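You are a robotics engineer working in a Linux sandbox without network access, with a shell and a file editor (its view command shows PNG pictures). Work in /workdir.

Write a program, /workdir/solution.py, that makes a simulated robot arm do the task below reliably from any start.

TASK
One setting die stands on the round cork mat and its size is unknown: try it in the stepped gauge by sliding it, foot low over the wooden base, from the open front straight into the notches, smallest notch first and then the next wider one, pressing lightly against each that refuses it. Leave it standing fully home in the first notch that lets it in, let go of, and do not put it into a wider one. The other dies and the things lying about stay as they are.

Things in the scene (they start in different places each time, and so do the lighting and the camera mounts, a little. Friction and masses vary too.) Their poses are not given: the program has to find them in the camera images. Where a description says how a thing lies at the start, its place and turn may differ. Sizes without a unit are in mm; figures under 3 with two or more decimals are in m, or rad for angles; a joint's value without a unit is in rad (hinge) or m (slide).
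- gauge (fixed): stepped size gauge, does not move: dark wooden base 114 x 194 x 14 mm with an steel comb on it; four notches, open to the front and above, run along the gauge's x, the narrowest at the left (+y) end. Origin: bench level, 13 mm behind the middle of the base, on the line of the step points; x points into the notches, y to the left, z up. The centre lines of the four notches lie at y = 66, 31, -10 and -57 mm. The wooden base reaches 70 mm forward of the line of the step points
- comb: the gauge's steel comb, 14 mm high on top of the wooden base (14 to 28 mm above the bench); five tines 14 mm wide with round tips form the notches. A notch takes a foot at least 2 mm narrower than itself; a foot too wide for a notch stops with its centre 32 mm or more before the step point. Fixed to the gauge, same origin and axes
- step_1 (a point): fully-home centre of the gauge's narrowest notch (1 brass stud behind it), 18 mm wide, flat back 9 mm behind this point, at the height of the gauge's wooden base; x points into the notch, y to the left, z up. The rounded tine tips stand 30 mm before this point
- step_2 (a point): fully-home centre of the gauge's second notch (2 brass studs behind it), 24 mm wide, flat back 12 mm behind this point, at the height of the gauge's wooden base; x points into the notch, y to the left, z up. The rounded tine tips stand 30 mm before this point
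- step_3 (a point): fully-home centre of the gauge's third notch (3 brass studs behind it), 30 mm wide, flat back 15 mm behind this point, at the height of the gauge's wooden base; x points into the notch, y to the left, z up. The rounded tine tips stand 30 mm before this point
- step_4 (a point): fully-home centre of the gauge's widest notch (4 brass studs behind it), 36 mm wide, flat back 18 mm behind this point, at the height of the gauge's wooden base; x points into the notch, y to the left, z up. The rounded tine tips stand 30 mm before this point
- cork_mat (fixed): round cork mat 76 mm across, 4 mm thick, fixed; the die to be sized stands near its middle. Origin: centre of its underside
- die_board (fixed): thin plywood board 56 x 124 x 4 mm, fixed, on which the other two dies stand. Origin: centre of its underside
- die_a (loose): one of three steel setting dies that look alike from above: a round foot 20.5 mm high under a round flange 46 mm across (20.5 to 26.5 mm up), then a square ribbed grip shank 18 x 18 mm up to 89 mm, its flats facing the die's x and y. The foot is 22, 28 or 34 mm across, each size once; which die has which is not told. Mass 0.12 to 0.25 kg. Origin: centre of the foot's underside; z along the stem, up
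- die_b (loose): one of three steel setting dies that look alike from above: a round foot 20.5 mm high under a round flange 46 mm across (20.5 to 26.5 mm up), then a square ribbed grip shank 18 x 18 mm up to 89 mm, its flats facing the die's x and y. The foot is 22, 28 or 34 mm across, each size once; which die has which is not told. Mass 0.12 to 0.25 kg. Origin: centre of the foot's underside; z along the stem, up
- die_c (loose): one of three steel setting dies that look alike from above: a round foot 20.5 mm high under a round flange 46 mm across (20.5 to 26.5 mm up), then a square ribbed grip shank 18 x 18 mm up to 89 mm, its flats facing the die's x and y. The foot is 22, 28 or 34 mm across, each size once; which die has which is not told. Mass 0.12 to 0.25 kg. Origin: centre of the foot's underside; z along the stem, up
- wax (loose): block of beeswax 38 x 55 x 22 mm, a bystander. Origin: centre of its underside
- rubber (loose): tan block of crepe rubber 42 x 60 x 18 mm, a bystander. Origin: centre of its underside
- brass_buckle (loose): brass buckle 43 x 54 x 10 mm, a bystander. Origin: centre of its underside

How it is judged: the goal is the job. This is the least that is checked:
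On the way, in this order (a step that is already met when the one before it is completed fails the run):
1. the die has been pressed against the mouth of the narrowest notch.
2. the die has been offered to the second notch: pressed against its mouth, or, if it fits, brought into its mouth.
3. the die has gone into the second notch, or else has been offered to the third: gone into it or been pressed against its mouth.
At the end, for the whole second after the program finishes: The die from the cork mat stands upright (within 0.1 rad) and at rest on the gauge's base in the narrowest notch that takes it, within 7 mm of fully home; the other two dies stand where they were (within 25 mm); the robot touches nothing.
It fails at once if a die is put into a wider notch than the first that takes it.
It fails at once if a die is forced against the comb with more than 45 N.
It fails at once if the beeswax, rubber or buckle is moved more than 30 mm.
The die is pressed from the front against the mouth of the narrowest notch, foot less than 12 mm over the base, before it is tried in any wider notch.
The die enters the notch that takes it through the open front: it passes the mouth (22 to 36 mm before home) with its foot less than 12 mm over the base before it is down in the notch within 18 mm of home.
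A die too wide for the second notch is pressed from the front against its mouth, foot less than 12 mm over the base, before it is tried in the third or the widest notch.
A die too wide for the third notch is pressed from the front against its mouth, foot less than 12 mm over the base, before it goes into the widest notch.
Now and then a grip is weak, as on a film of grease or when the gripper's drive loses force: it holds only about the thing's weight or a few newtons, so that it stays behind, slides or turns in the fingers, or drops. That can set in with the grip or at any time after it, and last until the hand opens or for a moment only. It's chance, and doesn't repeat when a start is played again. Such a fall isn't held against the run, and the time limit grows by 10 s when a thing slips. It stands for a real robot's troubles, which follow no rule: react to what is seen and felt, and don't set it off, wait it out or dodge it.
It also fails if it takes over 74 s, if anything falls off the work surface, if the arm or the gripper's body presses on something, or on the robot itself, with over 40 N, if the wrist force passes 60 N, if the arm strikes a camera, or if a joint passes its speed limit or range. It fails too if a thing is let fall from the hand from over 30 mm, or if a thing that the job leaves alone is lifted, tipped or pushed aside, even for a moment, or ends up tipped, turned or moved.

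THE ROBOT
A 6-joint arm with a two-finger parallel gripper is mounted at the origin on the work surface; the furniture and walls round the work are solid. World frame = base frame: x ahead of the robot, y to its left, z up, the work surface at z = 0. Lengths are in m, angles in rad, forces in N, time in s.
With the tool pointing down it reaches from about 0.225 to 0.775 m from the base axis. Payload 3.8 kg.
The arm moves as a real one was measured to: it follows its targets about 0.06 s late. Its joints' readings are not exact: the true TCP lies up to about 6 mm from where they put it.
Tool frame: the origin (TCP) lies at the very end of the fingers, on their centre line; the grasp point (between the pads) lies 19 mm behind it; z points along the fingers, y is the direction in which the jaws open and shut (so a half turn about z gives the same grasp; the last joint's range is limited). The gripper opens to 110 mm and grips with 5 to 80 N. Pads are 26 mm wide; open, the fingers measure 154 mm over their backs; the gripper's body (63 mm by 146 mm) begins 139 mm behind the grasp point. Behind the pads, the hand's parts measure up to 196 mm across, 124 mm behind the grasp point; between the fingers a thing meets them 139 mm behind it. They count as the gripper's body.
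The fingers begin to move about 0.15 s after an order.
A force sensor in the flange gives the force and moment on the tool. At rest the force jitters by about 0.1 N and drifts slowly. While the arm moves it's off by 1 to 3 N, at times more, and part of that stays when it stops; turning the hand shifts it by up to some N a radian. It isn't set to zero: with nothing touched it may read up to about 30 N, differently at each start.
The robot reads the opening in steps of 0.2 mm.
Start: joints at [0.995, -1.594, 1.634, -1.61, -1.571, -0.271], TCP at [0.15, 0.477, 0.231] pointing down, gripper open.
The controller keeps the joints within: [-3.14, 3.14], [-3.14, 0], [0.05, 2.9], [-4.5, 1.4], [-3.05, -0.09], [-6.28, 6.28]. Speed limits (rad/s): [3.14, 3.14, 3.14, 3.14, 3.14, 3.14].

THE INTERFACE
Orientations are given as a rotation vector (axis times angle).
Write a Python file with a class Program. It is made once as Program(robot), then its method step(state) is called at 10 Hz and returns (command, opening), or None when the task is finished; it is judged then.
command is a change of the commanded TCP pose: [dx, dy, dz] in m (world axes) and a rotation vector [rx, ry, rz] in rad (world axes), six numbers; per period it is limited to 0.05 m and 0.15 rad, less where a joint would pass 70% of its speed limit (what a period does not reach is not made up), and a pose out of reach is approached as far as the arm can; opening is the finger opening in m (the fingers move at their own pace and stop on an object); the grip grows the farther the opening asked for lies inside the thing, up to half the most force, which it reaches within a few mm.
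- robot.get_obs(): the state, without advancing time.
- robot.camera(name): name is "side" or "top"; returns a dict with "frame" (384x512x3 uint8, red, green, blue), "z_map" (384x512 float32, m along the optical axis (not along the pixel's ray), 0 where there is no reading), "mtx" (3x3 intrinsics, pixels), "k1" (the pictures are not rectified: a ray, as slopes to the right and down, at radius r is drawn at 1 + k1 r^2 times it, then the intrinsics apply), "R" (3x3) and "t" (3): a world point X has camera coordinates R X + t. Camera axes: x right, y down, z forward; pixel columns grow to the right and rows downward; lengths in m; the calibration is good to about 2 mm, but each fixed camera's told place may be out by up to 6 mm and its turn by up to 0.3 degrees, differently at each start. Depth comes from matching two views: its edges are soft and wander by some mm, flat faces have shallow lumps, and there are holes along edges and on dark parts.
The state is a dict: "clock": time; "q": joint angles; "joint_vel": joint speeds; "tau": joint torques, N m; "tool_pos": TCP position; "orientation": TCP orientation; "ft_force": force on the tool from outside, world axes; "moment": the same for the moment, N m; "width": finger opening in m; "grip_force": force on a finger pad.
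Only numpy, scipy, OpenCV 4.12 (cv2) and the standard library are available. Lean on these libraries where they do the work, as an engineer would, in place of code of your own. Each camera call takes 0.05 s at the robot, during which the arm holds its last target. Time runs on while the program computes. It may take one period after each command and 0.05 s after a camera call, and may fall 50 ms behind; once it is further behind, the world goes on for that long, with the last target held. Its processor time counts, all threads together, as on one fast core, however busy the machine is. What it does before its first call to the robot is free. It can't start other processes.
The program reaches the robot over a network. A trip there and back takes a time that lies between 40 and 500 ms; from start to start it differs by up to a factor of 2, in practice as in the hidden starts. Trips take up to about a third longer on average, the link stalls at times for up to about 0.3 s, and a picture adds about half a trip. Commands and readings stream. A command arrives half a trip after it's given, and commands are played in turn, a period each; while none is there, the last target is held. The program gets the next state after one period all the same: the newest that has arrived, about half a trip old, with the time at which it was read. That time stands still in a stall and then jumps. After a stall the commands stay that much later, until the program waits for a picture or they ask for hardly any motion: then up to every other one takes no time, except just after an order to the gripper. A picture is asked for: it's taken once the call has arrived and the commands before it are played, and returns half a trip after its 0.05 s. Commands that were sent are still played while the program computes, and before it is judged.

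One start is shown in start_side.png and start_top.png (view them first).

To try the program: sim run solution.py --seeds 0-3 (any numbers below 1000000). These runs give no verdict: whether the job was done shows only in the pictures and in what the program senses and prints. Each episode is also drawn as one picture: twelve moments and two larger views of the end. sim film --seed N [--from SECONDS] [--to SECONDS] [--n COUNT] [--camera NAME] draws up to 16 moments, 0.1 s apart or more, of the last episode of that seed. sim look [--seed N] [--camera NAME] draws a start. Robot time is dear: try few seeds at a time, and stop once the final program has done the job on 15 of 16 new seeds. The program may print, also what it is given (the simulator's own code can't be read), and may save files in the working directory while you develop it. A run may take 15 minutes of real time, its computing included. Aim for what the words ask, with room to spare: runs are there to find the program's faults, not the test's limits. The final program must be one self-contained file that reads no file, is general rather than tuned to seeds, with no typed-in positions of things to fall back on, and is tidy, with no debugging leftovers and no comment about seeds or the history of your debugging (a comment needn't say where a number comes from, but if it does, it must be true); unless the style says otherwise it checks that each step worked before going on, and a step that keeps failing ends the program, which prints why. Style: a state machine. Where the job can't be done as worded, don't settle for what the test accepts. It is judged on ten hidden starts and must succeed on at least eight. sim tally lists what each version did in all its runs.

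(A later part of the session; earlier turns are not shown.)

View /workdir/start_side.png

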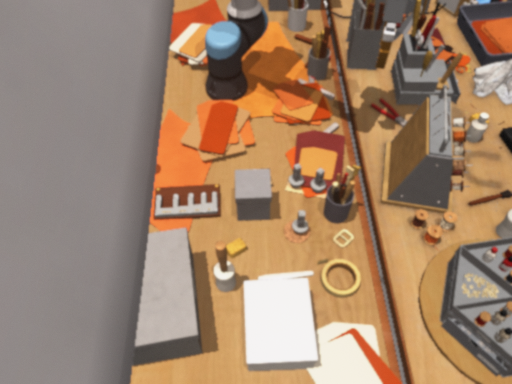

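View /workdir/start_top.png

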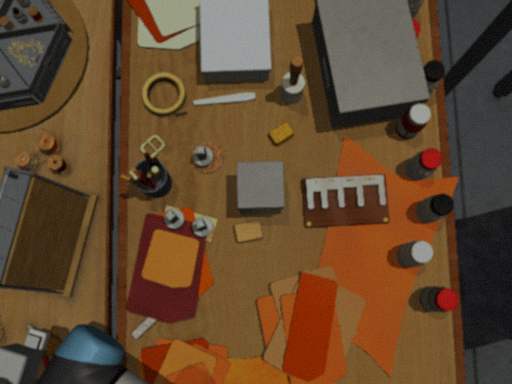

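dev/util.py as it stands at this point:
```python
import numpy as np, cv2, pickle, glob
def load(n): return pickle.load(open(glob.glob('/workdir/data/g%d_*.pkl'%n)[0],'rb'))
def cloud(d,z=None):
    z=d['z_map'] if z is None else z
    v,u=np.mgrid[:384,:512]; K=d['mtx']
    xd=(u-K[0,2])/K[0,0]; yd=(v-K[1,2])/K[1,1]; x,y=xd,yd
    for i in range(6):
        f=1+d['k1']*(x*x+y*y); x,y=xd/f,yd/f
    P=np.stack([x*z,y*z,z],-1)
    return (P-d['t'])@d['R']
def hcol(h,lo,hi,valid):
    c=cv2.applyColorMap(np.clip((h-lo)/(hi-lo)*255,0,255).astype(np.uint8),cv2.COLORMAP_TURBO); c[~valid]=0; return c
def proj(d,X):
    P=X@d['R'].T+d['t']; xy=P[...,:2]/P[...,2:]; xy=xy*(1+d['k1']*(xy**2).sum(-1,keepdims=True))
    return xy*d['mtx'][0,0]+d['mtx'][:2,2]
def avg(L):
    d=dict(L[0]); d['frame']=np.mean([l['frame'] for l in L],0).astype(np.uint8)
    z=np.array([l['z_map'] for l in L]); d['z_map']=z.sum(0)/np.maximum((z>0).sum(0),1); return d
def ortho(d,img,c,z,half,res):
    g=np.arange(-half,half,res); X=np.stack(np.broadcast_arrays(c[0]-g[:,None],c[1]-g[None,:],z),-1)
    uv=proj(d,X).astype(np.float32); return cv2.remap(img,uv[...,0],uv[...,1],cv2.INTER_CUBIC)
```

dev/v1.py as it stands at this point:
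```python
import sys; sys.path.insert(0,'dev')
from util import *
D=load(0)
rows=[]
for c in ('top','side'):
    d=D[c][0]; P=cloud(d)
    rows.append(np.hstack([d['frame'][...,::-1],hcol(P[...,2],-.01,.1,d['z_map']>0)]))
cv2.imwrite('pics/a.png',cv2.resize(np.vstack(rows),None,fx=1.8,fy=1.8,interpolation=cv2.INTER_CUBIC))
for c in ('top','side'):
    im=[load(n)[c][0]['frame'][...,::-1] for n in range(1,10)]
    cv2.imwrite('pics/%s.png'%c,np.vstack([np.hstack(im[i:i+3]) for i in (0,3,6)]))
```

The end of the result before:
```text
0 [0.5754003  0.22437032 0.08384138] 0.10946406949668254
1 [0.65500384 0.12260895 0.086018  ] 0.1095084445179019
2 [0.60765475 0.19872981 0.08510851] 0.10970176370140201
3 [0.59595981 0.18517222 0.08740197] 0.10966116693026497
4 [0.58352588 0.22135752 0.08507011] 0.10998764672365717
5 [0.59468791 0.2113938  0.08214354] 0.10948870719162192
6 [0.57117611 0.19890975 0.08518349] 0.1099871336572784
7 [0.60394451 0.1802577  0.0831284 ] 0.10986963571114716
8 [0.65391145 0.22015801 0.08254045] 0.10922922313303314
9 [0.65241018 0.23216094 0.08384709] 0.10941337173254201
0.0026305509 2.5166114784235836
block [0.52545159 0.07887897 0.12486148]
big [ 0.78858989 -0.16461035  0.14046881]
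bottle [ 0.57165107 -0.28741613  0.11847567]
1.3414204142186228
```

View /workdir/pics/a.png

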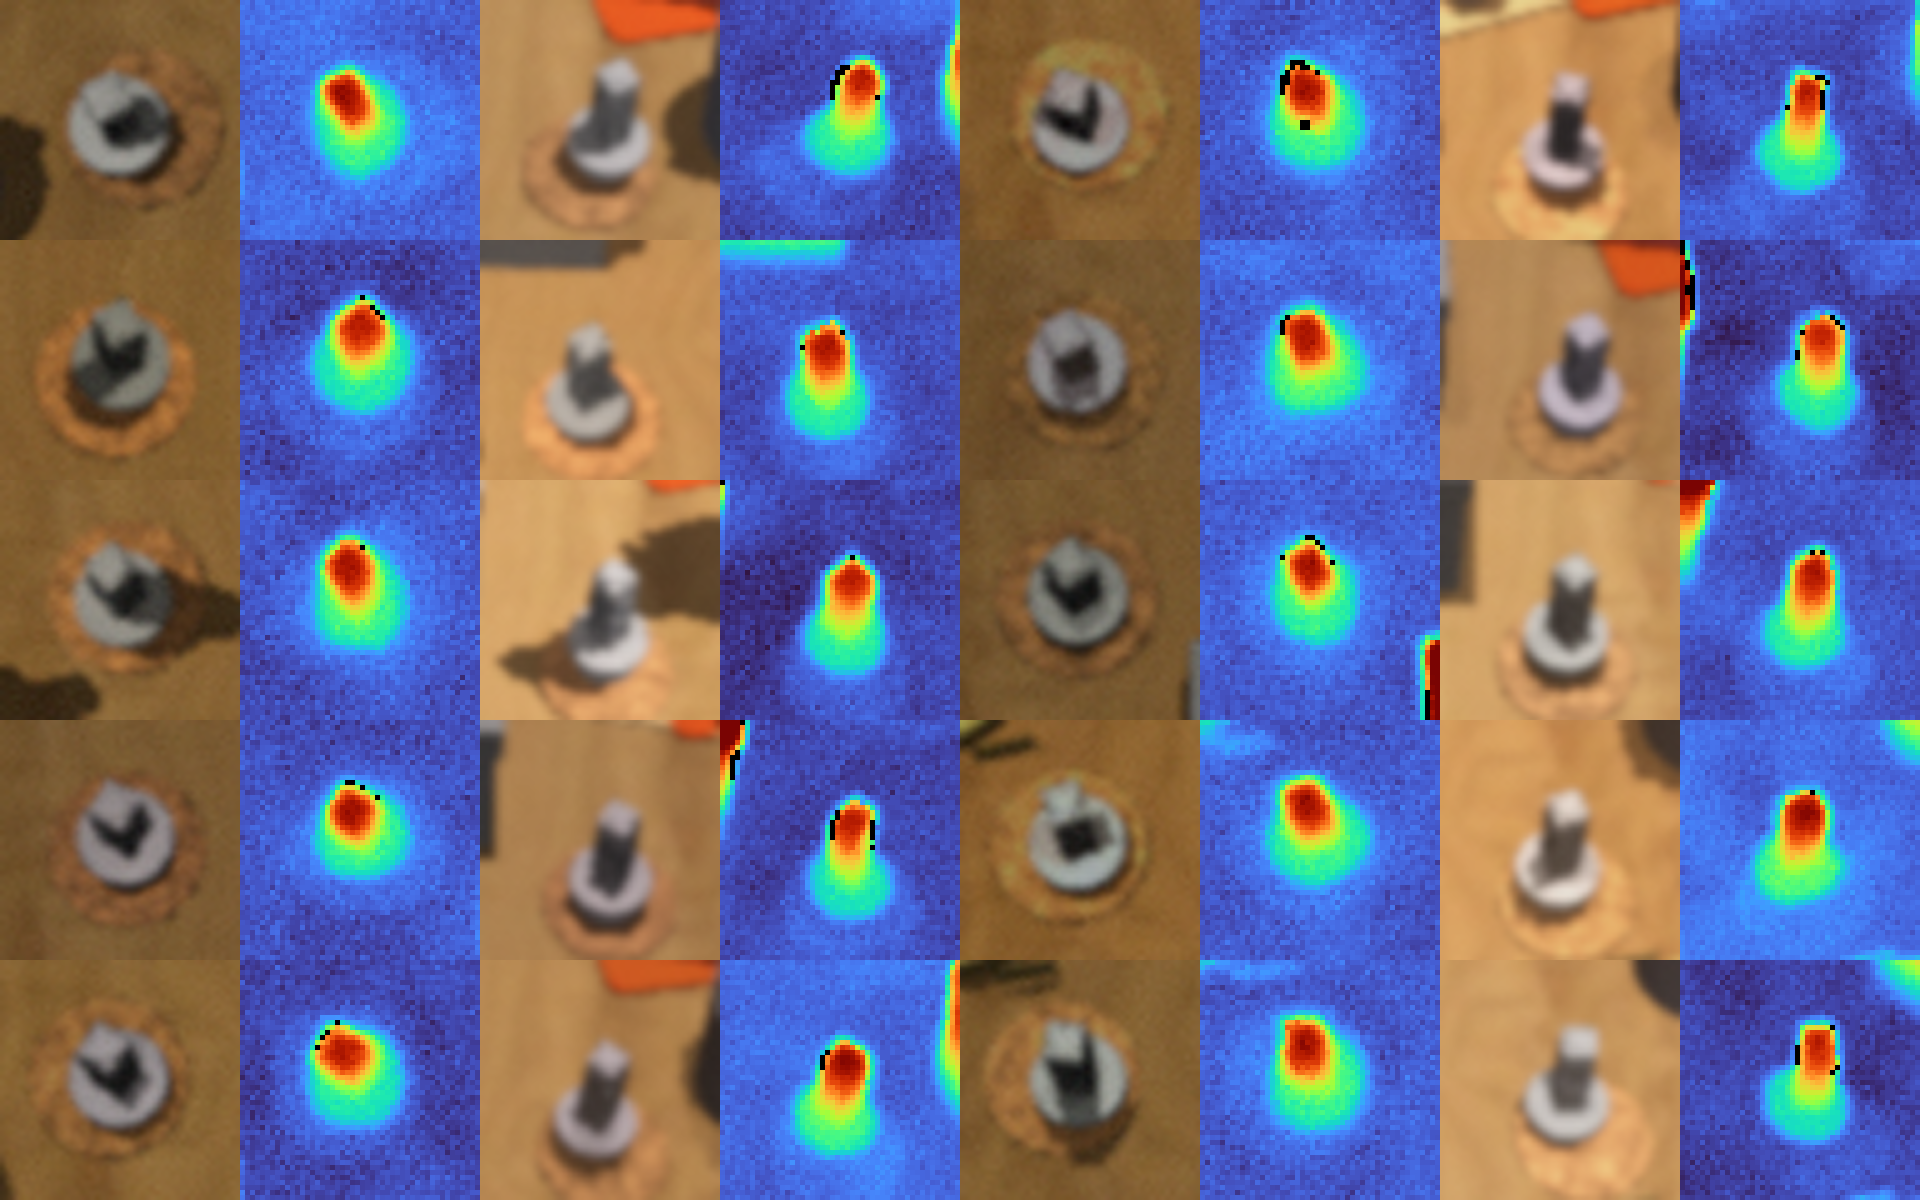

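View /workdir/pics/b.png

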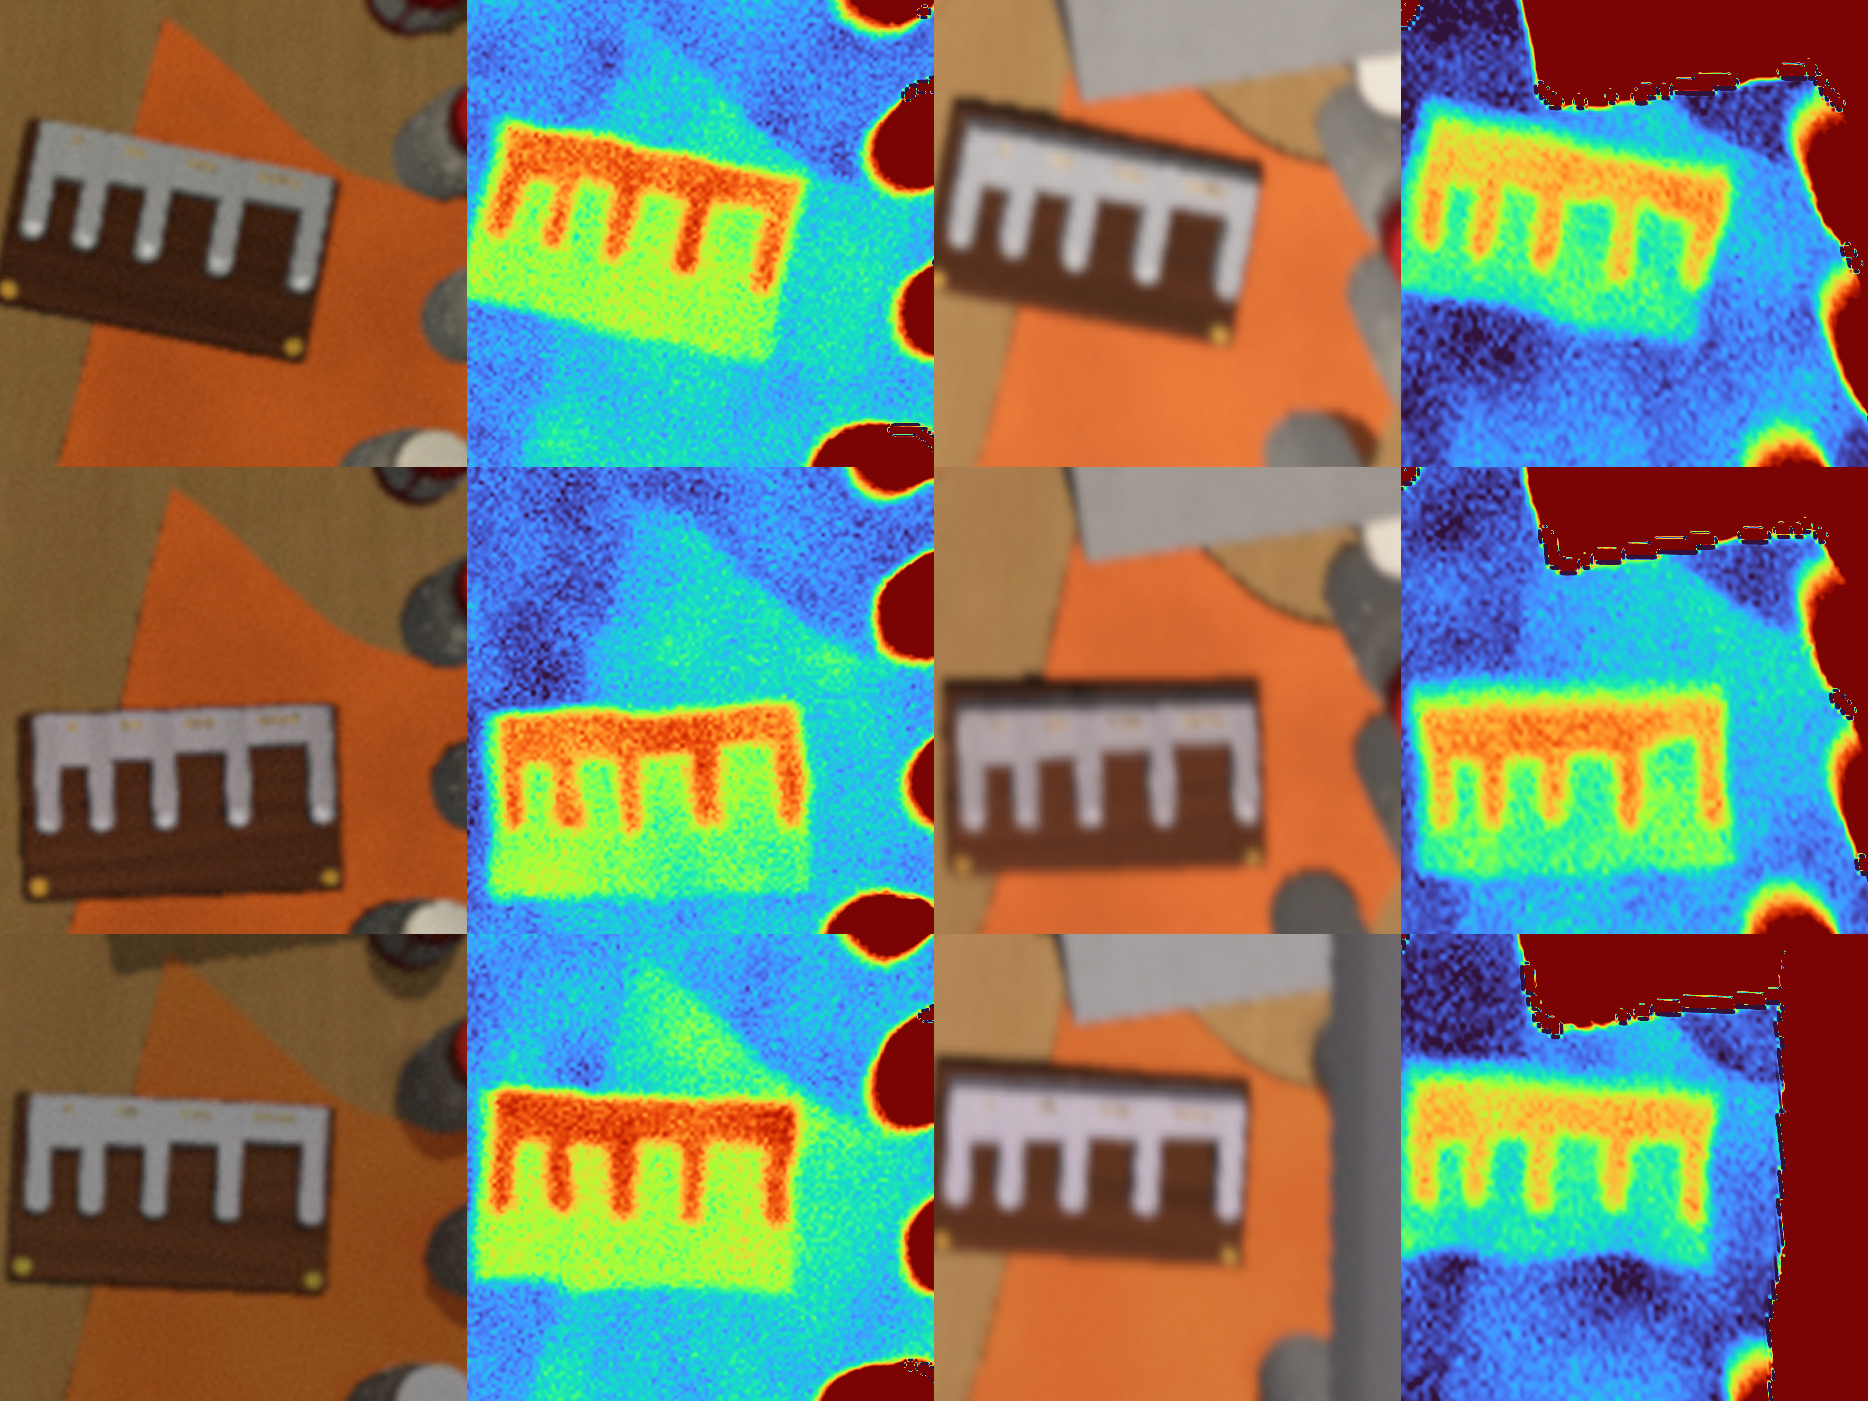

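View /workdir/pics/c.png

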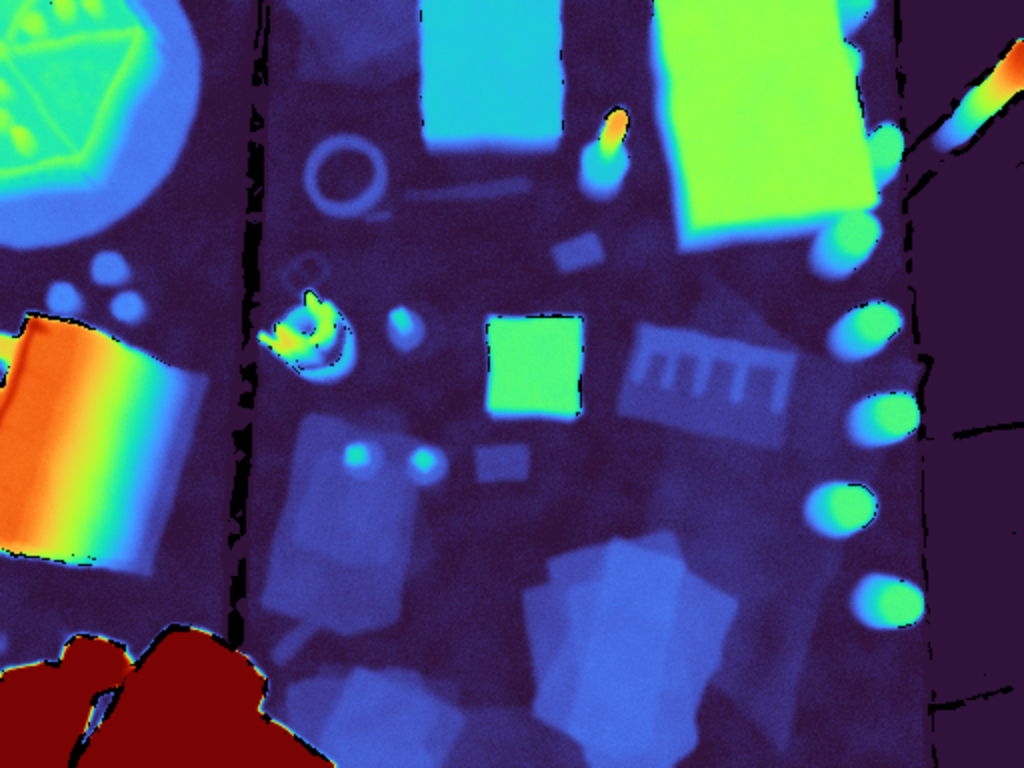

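```bash
cd /workdir; cat > dev/per.py <<'E'
import numpy as np, cv2
from scipy import ndimage, optimize
from scipy.spatial.transform import Rotation

NOTCH_Y = np.array([0.066, 0.031, -0.010, -0.057])
NOTCH_WIDTH = np.array([0.018, 0.024, 0.030, 0.036])
TINE_RADIUS = 0.007
TINE_Y = np.append(NOTCH_Y + NOTCH_WIDTH / 2 + TINE_RADIUS, NOTCH_Y[-1] - NOTCH_WIDTH[-1] / 2 - TINE_RADIUS)
TIP_X = -0.030 + TINE_RADIUS
BASE_TOP, COMB_TOP = 0.014, 0.028
BASE_FRONT, BASE_HALF_WIDTH = -0.070, 0.097
FLANGE_RADIUS, FLANGE_BOTTOM, FLANGE_TOP = 0.023, 0.0205, 0.0265
SHANK, DIE_HEIGHT = 0.018, 0.089
MAT_TOP = 0.004

def turn(yaw):
    c, s = np.cos(yaw), np.sin(yaw)
    return np.array([[c, -s, 0], [s, c, 0], [0, 0, 1.0]])

class View:
    def __init__(self, shot):
        self.K, self.k1, self.R, self.t = shot["mtx"], shot["k1"], shot["R"], shot["t"]
        self.colour = shot["frame"].astype(np.float32)
        self.depth = shot["z_map"]
        v, u = np.indices(self.depth.shape, dtype=np.float32)
        flat = cv2.undistortPoints(np.stack([u, v], -1).reshape(-1, 1, 2), self.K, np.array([self.k1, 0, 0, 0]))
        self.rays = np.dstack([flat.reshape(*u.shape, 2), np.ones_like(u)])
    @property
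    def centre(self): return -self.R.T @ self.t
    def points(self):
        return (self.rays * self.depth[..., None] - self.t) @ self.R
    def project(self, X):
        P = X @ self.R.T + self.t
        xy = P[..., :2] / P[..., 2:]
        xy = xy * (1 + self.k1 * (xy ** 2).sum(-1, keepdims=True))
        return xy * self.K.diagonal()[:2] + self.K[:2, 2]
    def sample(self, image, X):
        uv = self.project(X).astype(np.float32)
        return cv2.remap(image, uv[..., 0], uv[..., 1], cv2.INTER_LINEAR)
    def level(self, tilt=True):
        P = self.points()[::3, ::3][self.depth[::3, ::3] > 0]
        P = P[np.abs(P[:, 2]) < 0.025]
        A = np.c_[P[:, :2], np.ones(len(P))]
        plane = np.array([0, 0, np.percentile(P[:, 2], 35)])
        for band in (0.008, 0.006, 0.005, .004, 0.004, 0.004,.004,.004):
            e = P[:, 2] - A @ plane
            k = (e<band)&(e>-2*band)
            plane = np.linalg.lstsq(A[k], P[k, 2], rcond=None)[0]
        c = self.centre
        fix = Rotation.from_rotvec([-plane[1], plane[0], 0]).as_matrix()
        c[2] -= plane @ [c[0], c[1], 1]
        self.R = self.R @ fix.T
        self.t = -self.R @ c
        return plane

def comb_distance(x, y):
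    d = np.full(np.shape(x), np.inf)
    for ty in TINE_Y:
        d = np.minimum(d, np.hypot(np.minimum(x - TIP_X, 0), y - ty) - TINE_RADIUS)
    for ny, w in zip(NOTCH_Y, NOTCH_WIDTH):
        d = np.minimum(d, np.maximum(w / 2 - x, np.abs(y - ny) - w / 2 - TINE_RADIUS))
    return d

def grid(xs, ys, z):
    return np.stack(np.broadcast_arrays(xs[:, None], ys[None, :], z), -1)

def find_gauge(view):
    cell = 0.004
    xs, ys = np.arange(0.1, 0.9, cell), np.arange(-0.6, 0.6, cell)
    plan = view.sample(cv2.GaussianBlur(view.colour[..., 2], (0, 0), 0.8), grid(xs, ys, COMB_TOP))
    span = np.arange(-26, 27) * cell
    best = (-1,)
    for yaw in np.arange(-np.pi, np.pi, 0.08):
        L = grid(span, span, 0.0) @ turn(yaw)
        mask = (L[..., 0] > -0.06) & (L[..., 0] < 0.036) & (np.abs(L[..., 1]) < 0.092)
        steel = np.clip(0.5 - comb_distance(L[..., 0], L[..., 1]) / 0.006, 0, 1)
        score = cv2.matchTemplate(plan, steel.astype(np.float32), cv2.TM_CCOEFF_NORMED, mask=mask.astype(np.float32))
        score[~(np.abs(score)<1)] = 0
        i, j = np.unravel_index(score.argmax(), score.shape)
        best = max(best, (score[i, j], xs[i + 26], ys[j + 26], yaw))
    return best

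def fit_gauge(view, pose):
    L = grid(np.arange(-0.05, 0.026, 0.002), np.arange(-0.092, 0.093, 0.002), COMB_TOP)
    steel = 1 / (1 + np.exp(comb_distance(L[..., 0], L[..., 1]) / 0.0014))
    world = lambda p: L @ turn(p[2]).T + [p[0], p[1], 0]
    X = world(pose)
    seen = np.abs(view.sample(view.depth, X) - (X @ view.R[2] + view.t[2])) < 0.04
    seen = ndimage.binary_erosion(ndimage.binary_closing(np.pad(seen,3,'edge'), iterations=2), iterations=2,border_value=1)[3:-3,3:-3]
    A = np.c_[steel[seen], np.ones(seen.sum())]
    Q = np.linalg.qr(A)[0]
    blue = view.colour[..., 2]
    def residual(p):
        uv = view.project(world(p)[seen])
        b = ndimage.map_coordinates(blue, uv.T[::-1], order=1)
        return (b - Q @ (Q.T @ b)) / np.linalg.norm(b - b.mean())
    r = optimize.least_squares(residual, pose, x_scale=[0.001, 0.001, 0.01], max_nfev=15)
    return r.x, 1 - 2 * r.cost, seen.mean()

def find_dies(view):
    h = view.points()[..., 2].astype(np.float32)
    holes = view.depth == 0
    h[holes] = 0
    w = (~holes).astype(np.float32)
    h = cv2.GaussianBlur(h, (0, 0), 1.0) / np.maximum(cv2.GaussianBlur(w, (0, 0), 1.0), 1e-3)
    P = view.points()
    out = []
    for v, u in np.argwhere((h == ndimage.maximum_filter(h, 13)) & (h > 0.072) & (h < 0.108)):
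        ray = view.rays[v, u] @ view.R
        top = view.centre + ray * (MAT_TOP + DIE_HEIGHT - 0.008 - view.centre[2]) / ray[2]
        if not 0.2 < np.hypot(*top[:2]) < 0.8: continue
        a = np.linspace(0, 2 * np.pi, 24, endpoint=False)
        ring = lambda r, z: view.sample(h, np.stack([top[0] + r * np.cos(a), top[1] + r * np.sin(a), 0 * a + z], -1)[None])[0]
        if np.percentile(ring(0.036, 0.03), 75) < 0.028:
            out.append((top[:2], h[v,u], np.median(ring(0.018,0.03)), np.percentile(ring(0.036, 0.03), 75)))
    return out

def die_layers(view, window, foot, R, blur=0.9, up=4):
    """coverage of flange top, shank top, shank faces"""
    u0, v0, n = window
    def poly(P):
        return np.round(((view.project(P @ R.T + foot) - [u0, v0] + 0.5) * up - 0.5) * 16).astype(np.int32)
    a = np.linspace(0, 2 * np.pi, 32, endpoint=False)
    disc = lambda r, z: np.c_[r * np.cos(a), r * np.sin(a), 0 * a + z]
    sq = np.array([[1, 1], [-1, 1], [-1, -1], [1, -1]]) * SHANK / 2
    label = np.zeros((n * up, n * up), np.uint8)
    cv2.fillConvexPoly(label, cv2.convexHull(poly(np.r_[disc(FLANGE_RADIUS, FLANGE_BOTTOM), disc(FLANGE_RADIUS, FLANGE_TOP)])), 1, shift=4)
    cv2.fillConvexPoly(label, poly(disc(FLANGE_RADIUS, FLANGE_TOP)), 2, shift=4)
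    eye = (view.centre - foot) @ R
    for i in range(4):
        p, q = sq[i], sq[(i + 1) % 4]
        if (p + q) @ (eye[:2]-p) > 0:
            cv2.fillConvexPoly(label, poly(np.array([[*p, FLANGE_TOP], [*q, FLANGE_TOP], [*q, DIE_HEIGHT], [*p, DIE_HEIGHT]])), 3, shift=4)
    cv2.fillConvexPoly(label, poly(np.c_[sq, [DIE_HEIGHT] * 4]), 4, shift=4)
    L = (label[..., None] == np.arange(1, 5)).astype(np.float32)
    return cv2.GaussianBlur(cv2.resize(L, (n, n), interpolation=cv2.INTER_AREA), (0, 0), blur)
E
cat > dev/t1.py <<'E'
import sys,time; sys.path.insert(0,'dev')
from util import load
from per import *
np.set_printoptions(precision=1,suppress=True,linewidth=200)
for n in range(10):
    D=load(n); t=time.time(); T=View(D['top'][0]); S=View(D['side'][0]); g=find_gauge(T); t=time.time()-t
    a=fit_gauge(T,g[1:]); b=fit_gauge(S,a[0])
    pt=T.level(); ps=S.level()
    c=fit_gauge(T,a[0]); d=fit_gauge(S,c[0])
    print(n,'%.2f %.2f'%(t,g[0]),a[0]*1e3,'raw diff',(a[0]-b[0])*1e3,'lev diff',(c[0]-d[0])*1e3,'planes',pt*1e3,ps*1e3,'%.2f %.2f %.2f'%(c[1],d[1],d[2]))
    print('     ',[(np.round(np.r_[x[0],x[1:]]*1e3)) for x in find_dies(T)])
E
OMP_NUM_THREADS=1 python3 dev/t1.py
```

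```text
0 0.65 0.98 [ 530.6 -124.3 -195.8] raw diff [ 5.  -4.4 -7. ] lev diff [ 3.8 -0.4 -6.7] planes [-1.5 -1.   3.4] [-4.1  1.6 -0.1] 0.98 0.96 0.93
      [array([581., 228.,  92.,  27.,   4.]), array([518., 306.,  79.,   4.,  22.]), array([431., 275.,  95.,  32.,  20.]), array([427., 202.,  92.,  30.,  15.])]
1 0.65 0.97 [ 510.9 -103.4  179.6] raw diff [-4.2  8.8  4.3] lev diff [-1.9  2.8  2.5] planes [-1.9  2.5 -1. ] [-0.6 -2.1 -0. ] 0.98 0.97 0.93
      [array([667., 118.,  95.,  31.,   4.]), array([535., 290.,  80.,  11.,  28.]), array([493., 183.,  96.,  31.,   4.]), array([477., 242.,  95.,  30.,  13.])]
2 0.61 0.97 [ 495.3 -122.4 -163. ] raw diff [-6.7 -5.  -6.9] lev diff [ 0.4 -2.2 -5.4] planes [ 0.9  1.3 -1.5] [ 3.9  3.4 -6.9] 0.98 0.95 0.93
      [array([614., 201.,  93.,  31.,   4.]), array([457., 266.,  95.,  32.,  17.]), array([441., 195.,  95.,  31.,  13.])]
3 0.63 0.96 [ 473.2 -130.3   36. ] raw diff [-0.6 -5.6  5.7] lev diff [ 2.9 -6.7  1.8] planes [-2.  -4.3  1.6] [ 0.6 -6.5 -1.6] 0.98 0.98 0.93
      [array([605., 193.,  96.,  26.,   3.]), array([473., 282.,  98.,  32.,  16.]), array([454., 220.,  95.,  31.,  14.])]
4 0.67 0.97 [ 551.1 -117.4 -172.1] raw diff [ -7.5   4.9 -10. ] lev diff [-7.   7.9 -8.5] planes [-3.2 -1.3 -0.9] [-2.5  1.9  3.6] 0.99 0.98 0.93
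      [array([594., 230.,  97.,  28.,   4.]), array([441., 340.,  93.,  31.,  15.]), array([439., 271.,  96.,  32.,  18.])]
5 0.63 0.96 [ 542.6 -113.3  -86.4] raw diff [-0.8  1.5 -3.5] lev diff [ 5.7  5.7 -2.3] planes [-2.7 -1.1  1.3] [ 1.3  2.2 -2.8] 0.99 0.97 0.93
      [array([604., 216.,  96.,  31.,   5.]), array([519., 301.,  78.,  11.,  18.]), array([467., 174.,  95.,  32.,   4.]), array([457., 236.,  96.,  32.,  18.])]
6 0.65 0.98 [ 519.7 -125.3  -46.5] raw diff [-2.5 -9.3  5.8] lev diff [ 1.4 -5.   3.3] planes [ 0.7 -4.2  2.8] [ 3.5 -2.1 -4.6] 0.99 0.97 0.93
      [array([573., 207.,  91.,  30.,   5.]), array([398., 273.,  96.,  28.,  21.]), array([380., 220.,  94.,  30.,  19.])]
7 0.59 0.98 [ 529.5 -111.3 -104.4] raw diff [ 4.  -0.1  1.1] lev diff [-0.7 -2.5 -0.2] planes [ 3.8  0.2 -1.7] [ 0.3 -2.  -0.4] 0.99 0.98 0.93
      [array([606., 182.,  92.,  26.,   4.]), array([464., 270.,  94.,  28.,  13.]), array([446., 201.,  95.,  31.,   7.])]
8 0.73 0.98 [ 496.  -112.3  116.2] raw diff [3.  4.8 4.2] lev diff [ 0.6 -0.1  1.2] planes [-1.6 -0.1  1.4] [-1.1 -3.8  4.8] 0.99 0.97 0.93
      [array([664., 223.,  96.,  32.,   4.]), array([492., 187.,  93.,  31.,   5.]), array([487., 245.,  97.,  31.,  12.])]
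9 0.67 0.95 [ 557.8 -122.1  110.5] raw diff [ 5.  -0.3 -5.2] lev diff [3.8 6.3 4.8] planes [ 1.  -2.3 -0.3] [-2.4  2.5 -2.4] 0.99 0.97 0.71
      [array([659., 240.,  95.,  30.,   6.]), array([464., 211.,  99.,  33.,  11.]), array([461., 277.,  94.,  32.,  18.])]
```

```bash
cd /workdir; cat >> dev/per.py <<'E'

def fit_die(view, foot, yaw=None):
    n = 36
    u0, v0 = np.round(view.project(foot + [0, 0, 0.045]) - n / 2).astype(int)
    patch = view.colour[v0:v0 + n, u0:u0 + n]
    grey = patch.mean(-1)
    steel = (patch[..., 2] + 2) / (patch[..., 0] + 2)
    def explained(layers, image, w):
        A = np.c_[layers.reshape(n * n, -1), np.ones(n * n)] * w.reshape(-1, 1)
        b = (image * w).ravel()
        return b - A @ np.linalg.lstsq(A, b, rcond=None)[0]
    win = (u0, v0, n)
    foot = foot.copy()
    # position: silhouettes
    shift = lambda L, d: cv2.warpAffine(L, np.array([[1, 0, d[0]], [0, 1, d[1]]]), (n, n))
    def place(yaw, foot):
        L = die_layers(view, win, foot, turn(yaw))
        bright = L[..., 1] + L[..., 3]
        best=(-1,)
        img = (patch[...,2]-0.45*patch[...,0]).astype(np.float32)
        T = (bright+0.3*(L[...,0]+L[...,2]))
        sc = cv2.matchTemplate(cv2.copyMakeBorder(img,6,6,6,6,cv2.BORDER_REPLICATE), T, cv2.TM_CCOEFF_NORMED)
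        sc = cv2.resize(sc,None,fx=8,fy=8,interpolation=cv2.INTER_CUBIC)
        _,s,_,loc = cv2.minMaxLoc(sc)
        d = (np.array(loc)+.5)/8-.5-6
        c = foot+[0,0,FLANGE_TOP]
        J = np.stack([view.project(c+e)-view.project(c) for e in ([1e-3,0,0],[0,1e-3,0])],1)*1e3
        return foot+np.r_[np.linalg.solve(J,d),0], s
    foot,s = place(0.3, foot)
    yaws = np.arange(18) * np.pi / 36
    for it in range(2):
        cost=[]
        for y in yaws:
            L = die_layers(view, win, foot, turn(y))
            e = np.stack([explained(L, patch[...,c], np.ones((n,n))) for c in (2,)])
            cost.append(np.sqrt(e**2+25).sum())
        cost=np.array(cost)
        yaw=yaws[cost.argmin()]
        foot,s = place(yaw, foot)
    return foot,yaw,s,cost/cost.min()
E
cat > dev/t2.py <<'E'
import sys,time; sys.path.insert(0,'dev')
from util import load
from per import *
np.set_printoptions(precision=1,suppress=True,linewidth=200)
ims=[]
for n in range(10):
    D=load(n); T=View(D['top'][0]); S=View(D['side'][0]); g=find_gauge(T)
    T.level(); S.level()
    c=fit_gauge(T,g[1:]); d=fit_gauge(S,c[0])
    ds=find_dies(T); t=time.time()
    f=[fit_die(T,np.r_[x[0],MAT_TOP]) for x in ds]; t=time.time()-t
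    a=f[0]; b=fit_die(S,a[0])
    print(n,'%.2f'%t,[round(x[2],2) for x in f],round(b[2],2),a[0]*1e3,(a[0]-b[0])[:2]*1e3,'gauge',(c[0]-d[0])[:2]*1e3,np.degrees([a[1],b[1]]),(a[3].max()-1)*100,(b[3].max()-1)*100)
    row=[]
    for V,r in ((T,a),(S,b)):
        u0,v0=np.round(V.project(r[0]+[0,0,.045])-20).astype(int)
        im=cv2.resize(np.clip(V.colour[v0:v0+40,u0:u0+40,::-1]*(1.5 if V is T else 1),0,255).astype(np.uint8),None,fx=9,fy=9,interpolation=cv2.INTER_CUBIC)
        sq=np.array([[1, 1], [-1, 1], [-1, -1], [1, -1]]) * SHANK / 2; an=np.linspace(0,6.283,30)
        for P in (np.c_[sq,[FLANGE_TOP]*4],np.c_[sq,[DIE_HEIGHT]*4],np.c_[.023*np.cos(an),.023*np.sin(an),an*0+FLANGE_TOP]):
            cv2.polylines(im,[((V.project(P@turn(r[1]).T+r[0])-[u0,v0]+.5)*9).astype(np.int32)],True,(0,255,0))
        row.append(im)
    ims.append(np.vstack(row))
cv2.imwrite('pics/a.png',np.vstack([np.hstack(ims[:5]),np.hstack(ims[5:])]))
E
OMP_NUM_THREADS=1 python3 dev/t2.py
```

View /workdir/pics/a.png

```text
0 0.09 [0.97, 0.53, 0.92, 0.9] 0.94 [579.3 227.6   4. ] [ 3.8 -1.5] gauge [ 3.8 -0.4] [30. 55.] 11.307459636178674 3.602268478116155
1 0.09 [0.96, 0.53, 0.86, 0.83] 0.97 [664.2 119.5   4. ] [-4.1  2.9] gauge [-1.8  2.8] [25. 35.] 6.129069343727767 13.073514780451646
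2 0.06 [0.96, 0.85, 0.87] 0.94 [612.7 199.3   4. ] [ 1.8 -1.4] gauge [ 0.4 -2.2] [45. 50.] 6.9566552492347 2.991273053275312
3 0.07 [0.99, 0.89, 0.83] 0.99 [606.  191.8   4. ] [ 1.4 -6.1] gauge [ 2.9 -6.7] [55. 65.] 27.9217566515219 9.985089796103463
4 0.07 [0.99, 0.96, 0.92] 0.99 [594.3 227.    4. ] [-5.2  8.6] gauge [-7.   7.9] [50. 55.] 21.53298759555391 9.072859286269619
5 0.09 [0.98, 0.57, 0.91, 0.88] 0.97 [603.1 214.9   4. ] [5.7 3.8] gauge [5.7 5.7] [70. 85.] 22.013359036193858 10.327592947960751
6 0.06 [0.98, 0.97, 0.77] 0.95 [572.4 208.1   4. ] [-1.6 -5. ] gauge [ 1.4 -5.1] [20. 25.] 15.456794695536313 7.802172760114656
7 0.07 [0.99, 0.9, 0.88] 0.99 [607.2 183.    4. ] [-1.8 -2.1] gauge [-0.7 -2.5] [40. 40.] 18.082513691046298 13.632967527327544
8 0.07 [0.98, 0.83, 0.9] 0.99 [661.3 224.    4. ] [-1.   0.9] gauge [ 0.5 -0.1] [25. 10.] 14.496276671670504 9.576929146834146
9 0.07 [0.97, 0.85, 0.88] 0.99 [659.6 238.6   4. ] [6.4 5.7] gauge [3.6 6.1] [5. 0.] 11.188208384038422 4.0052635164924855
```

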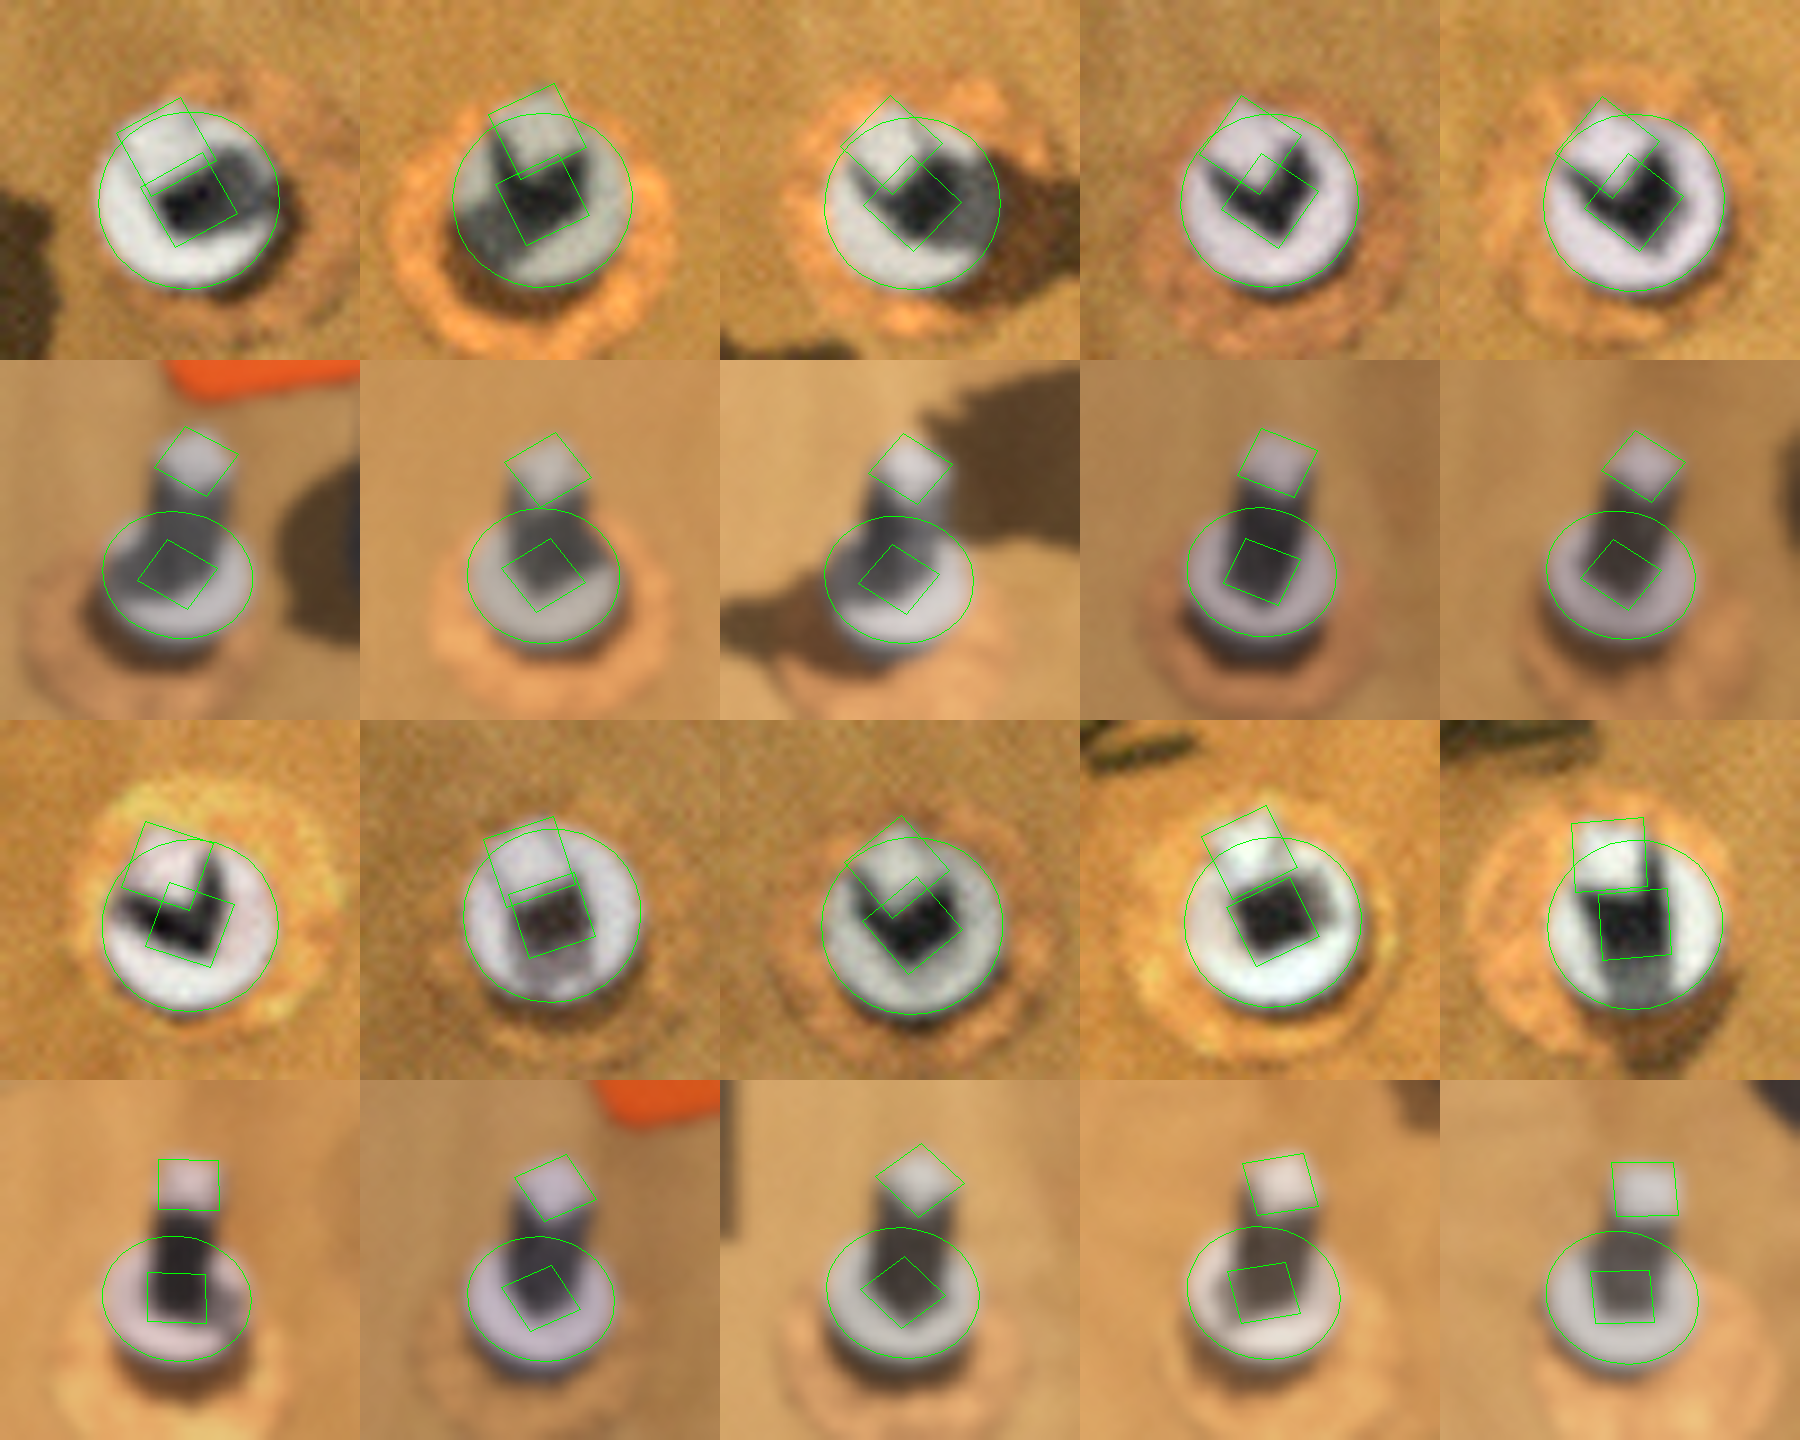

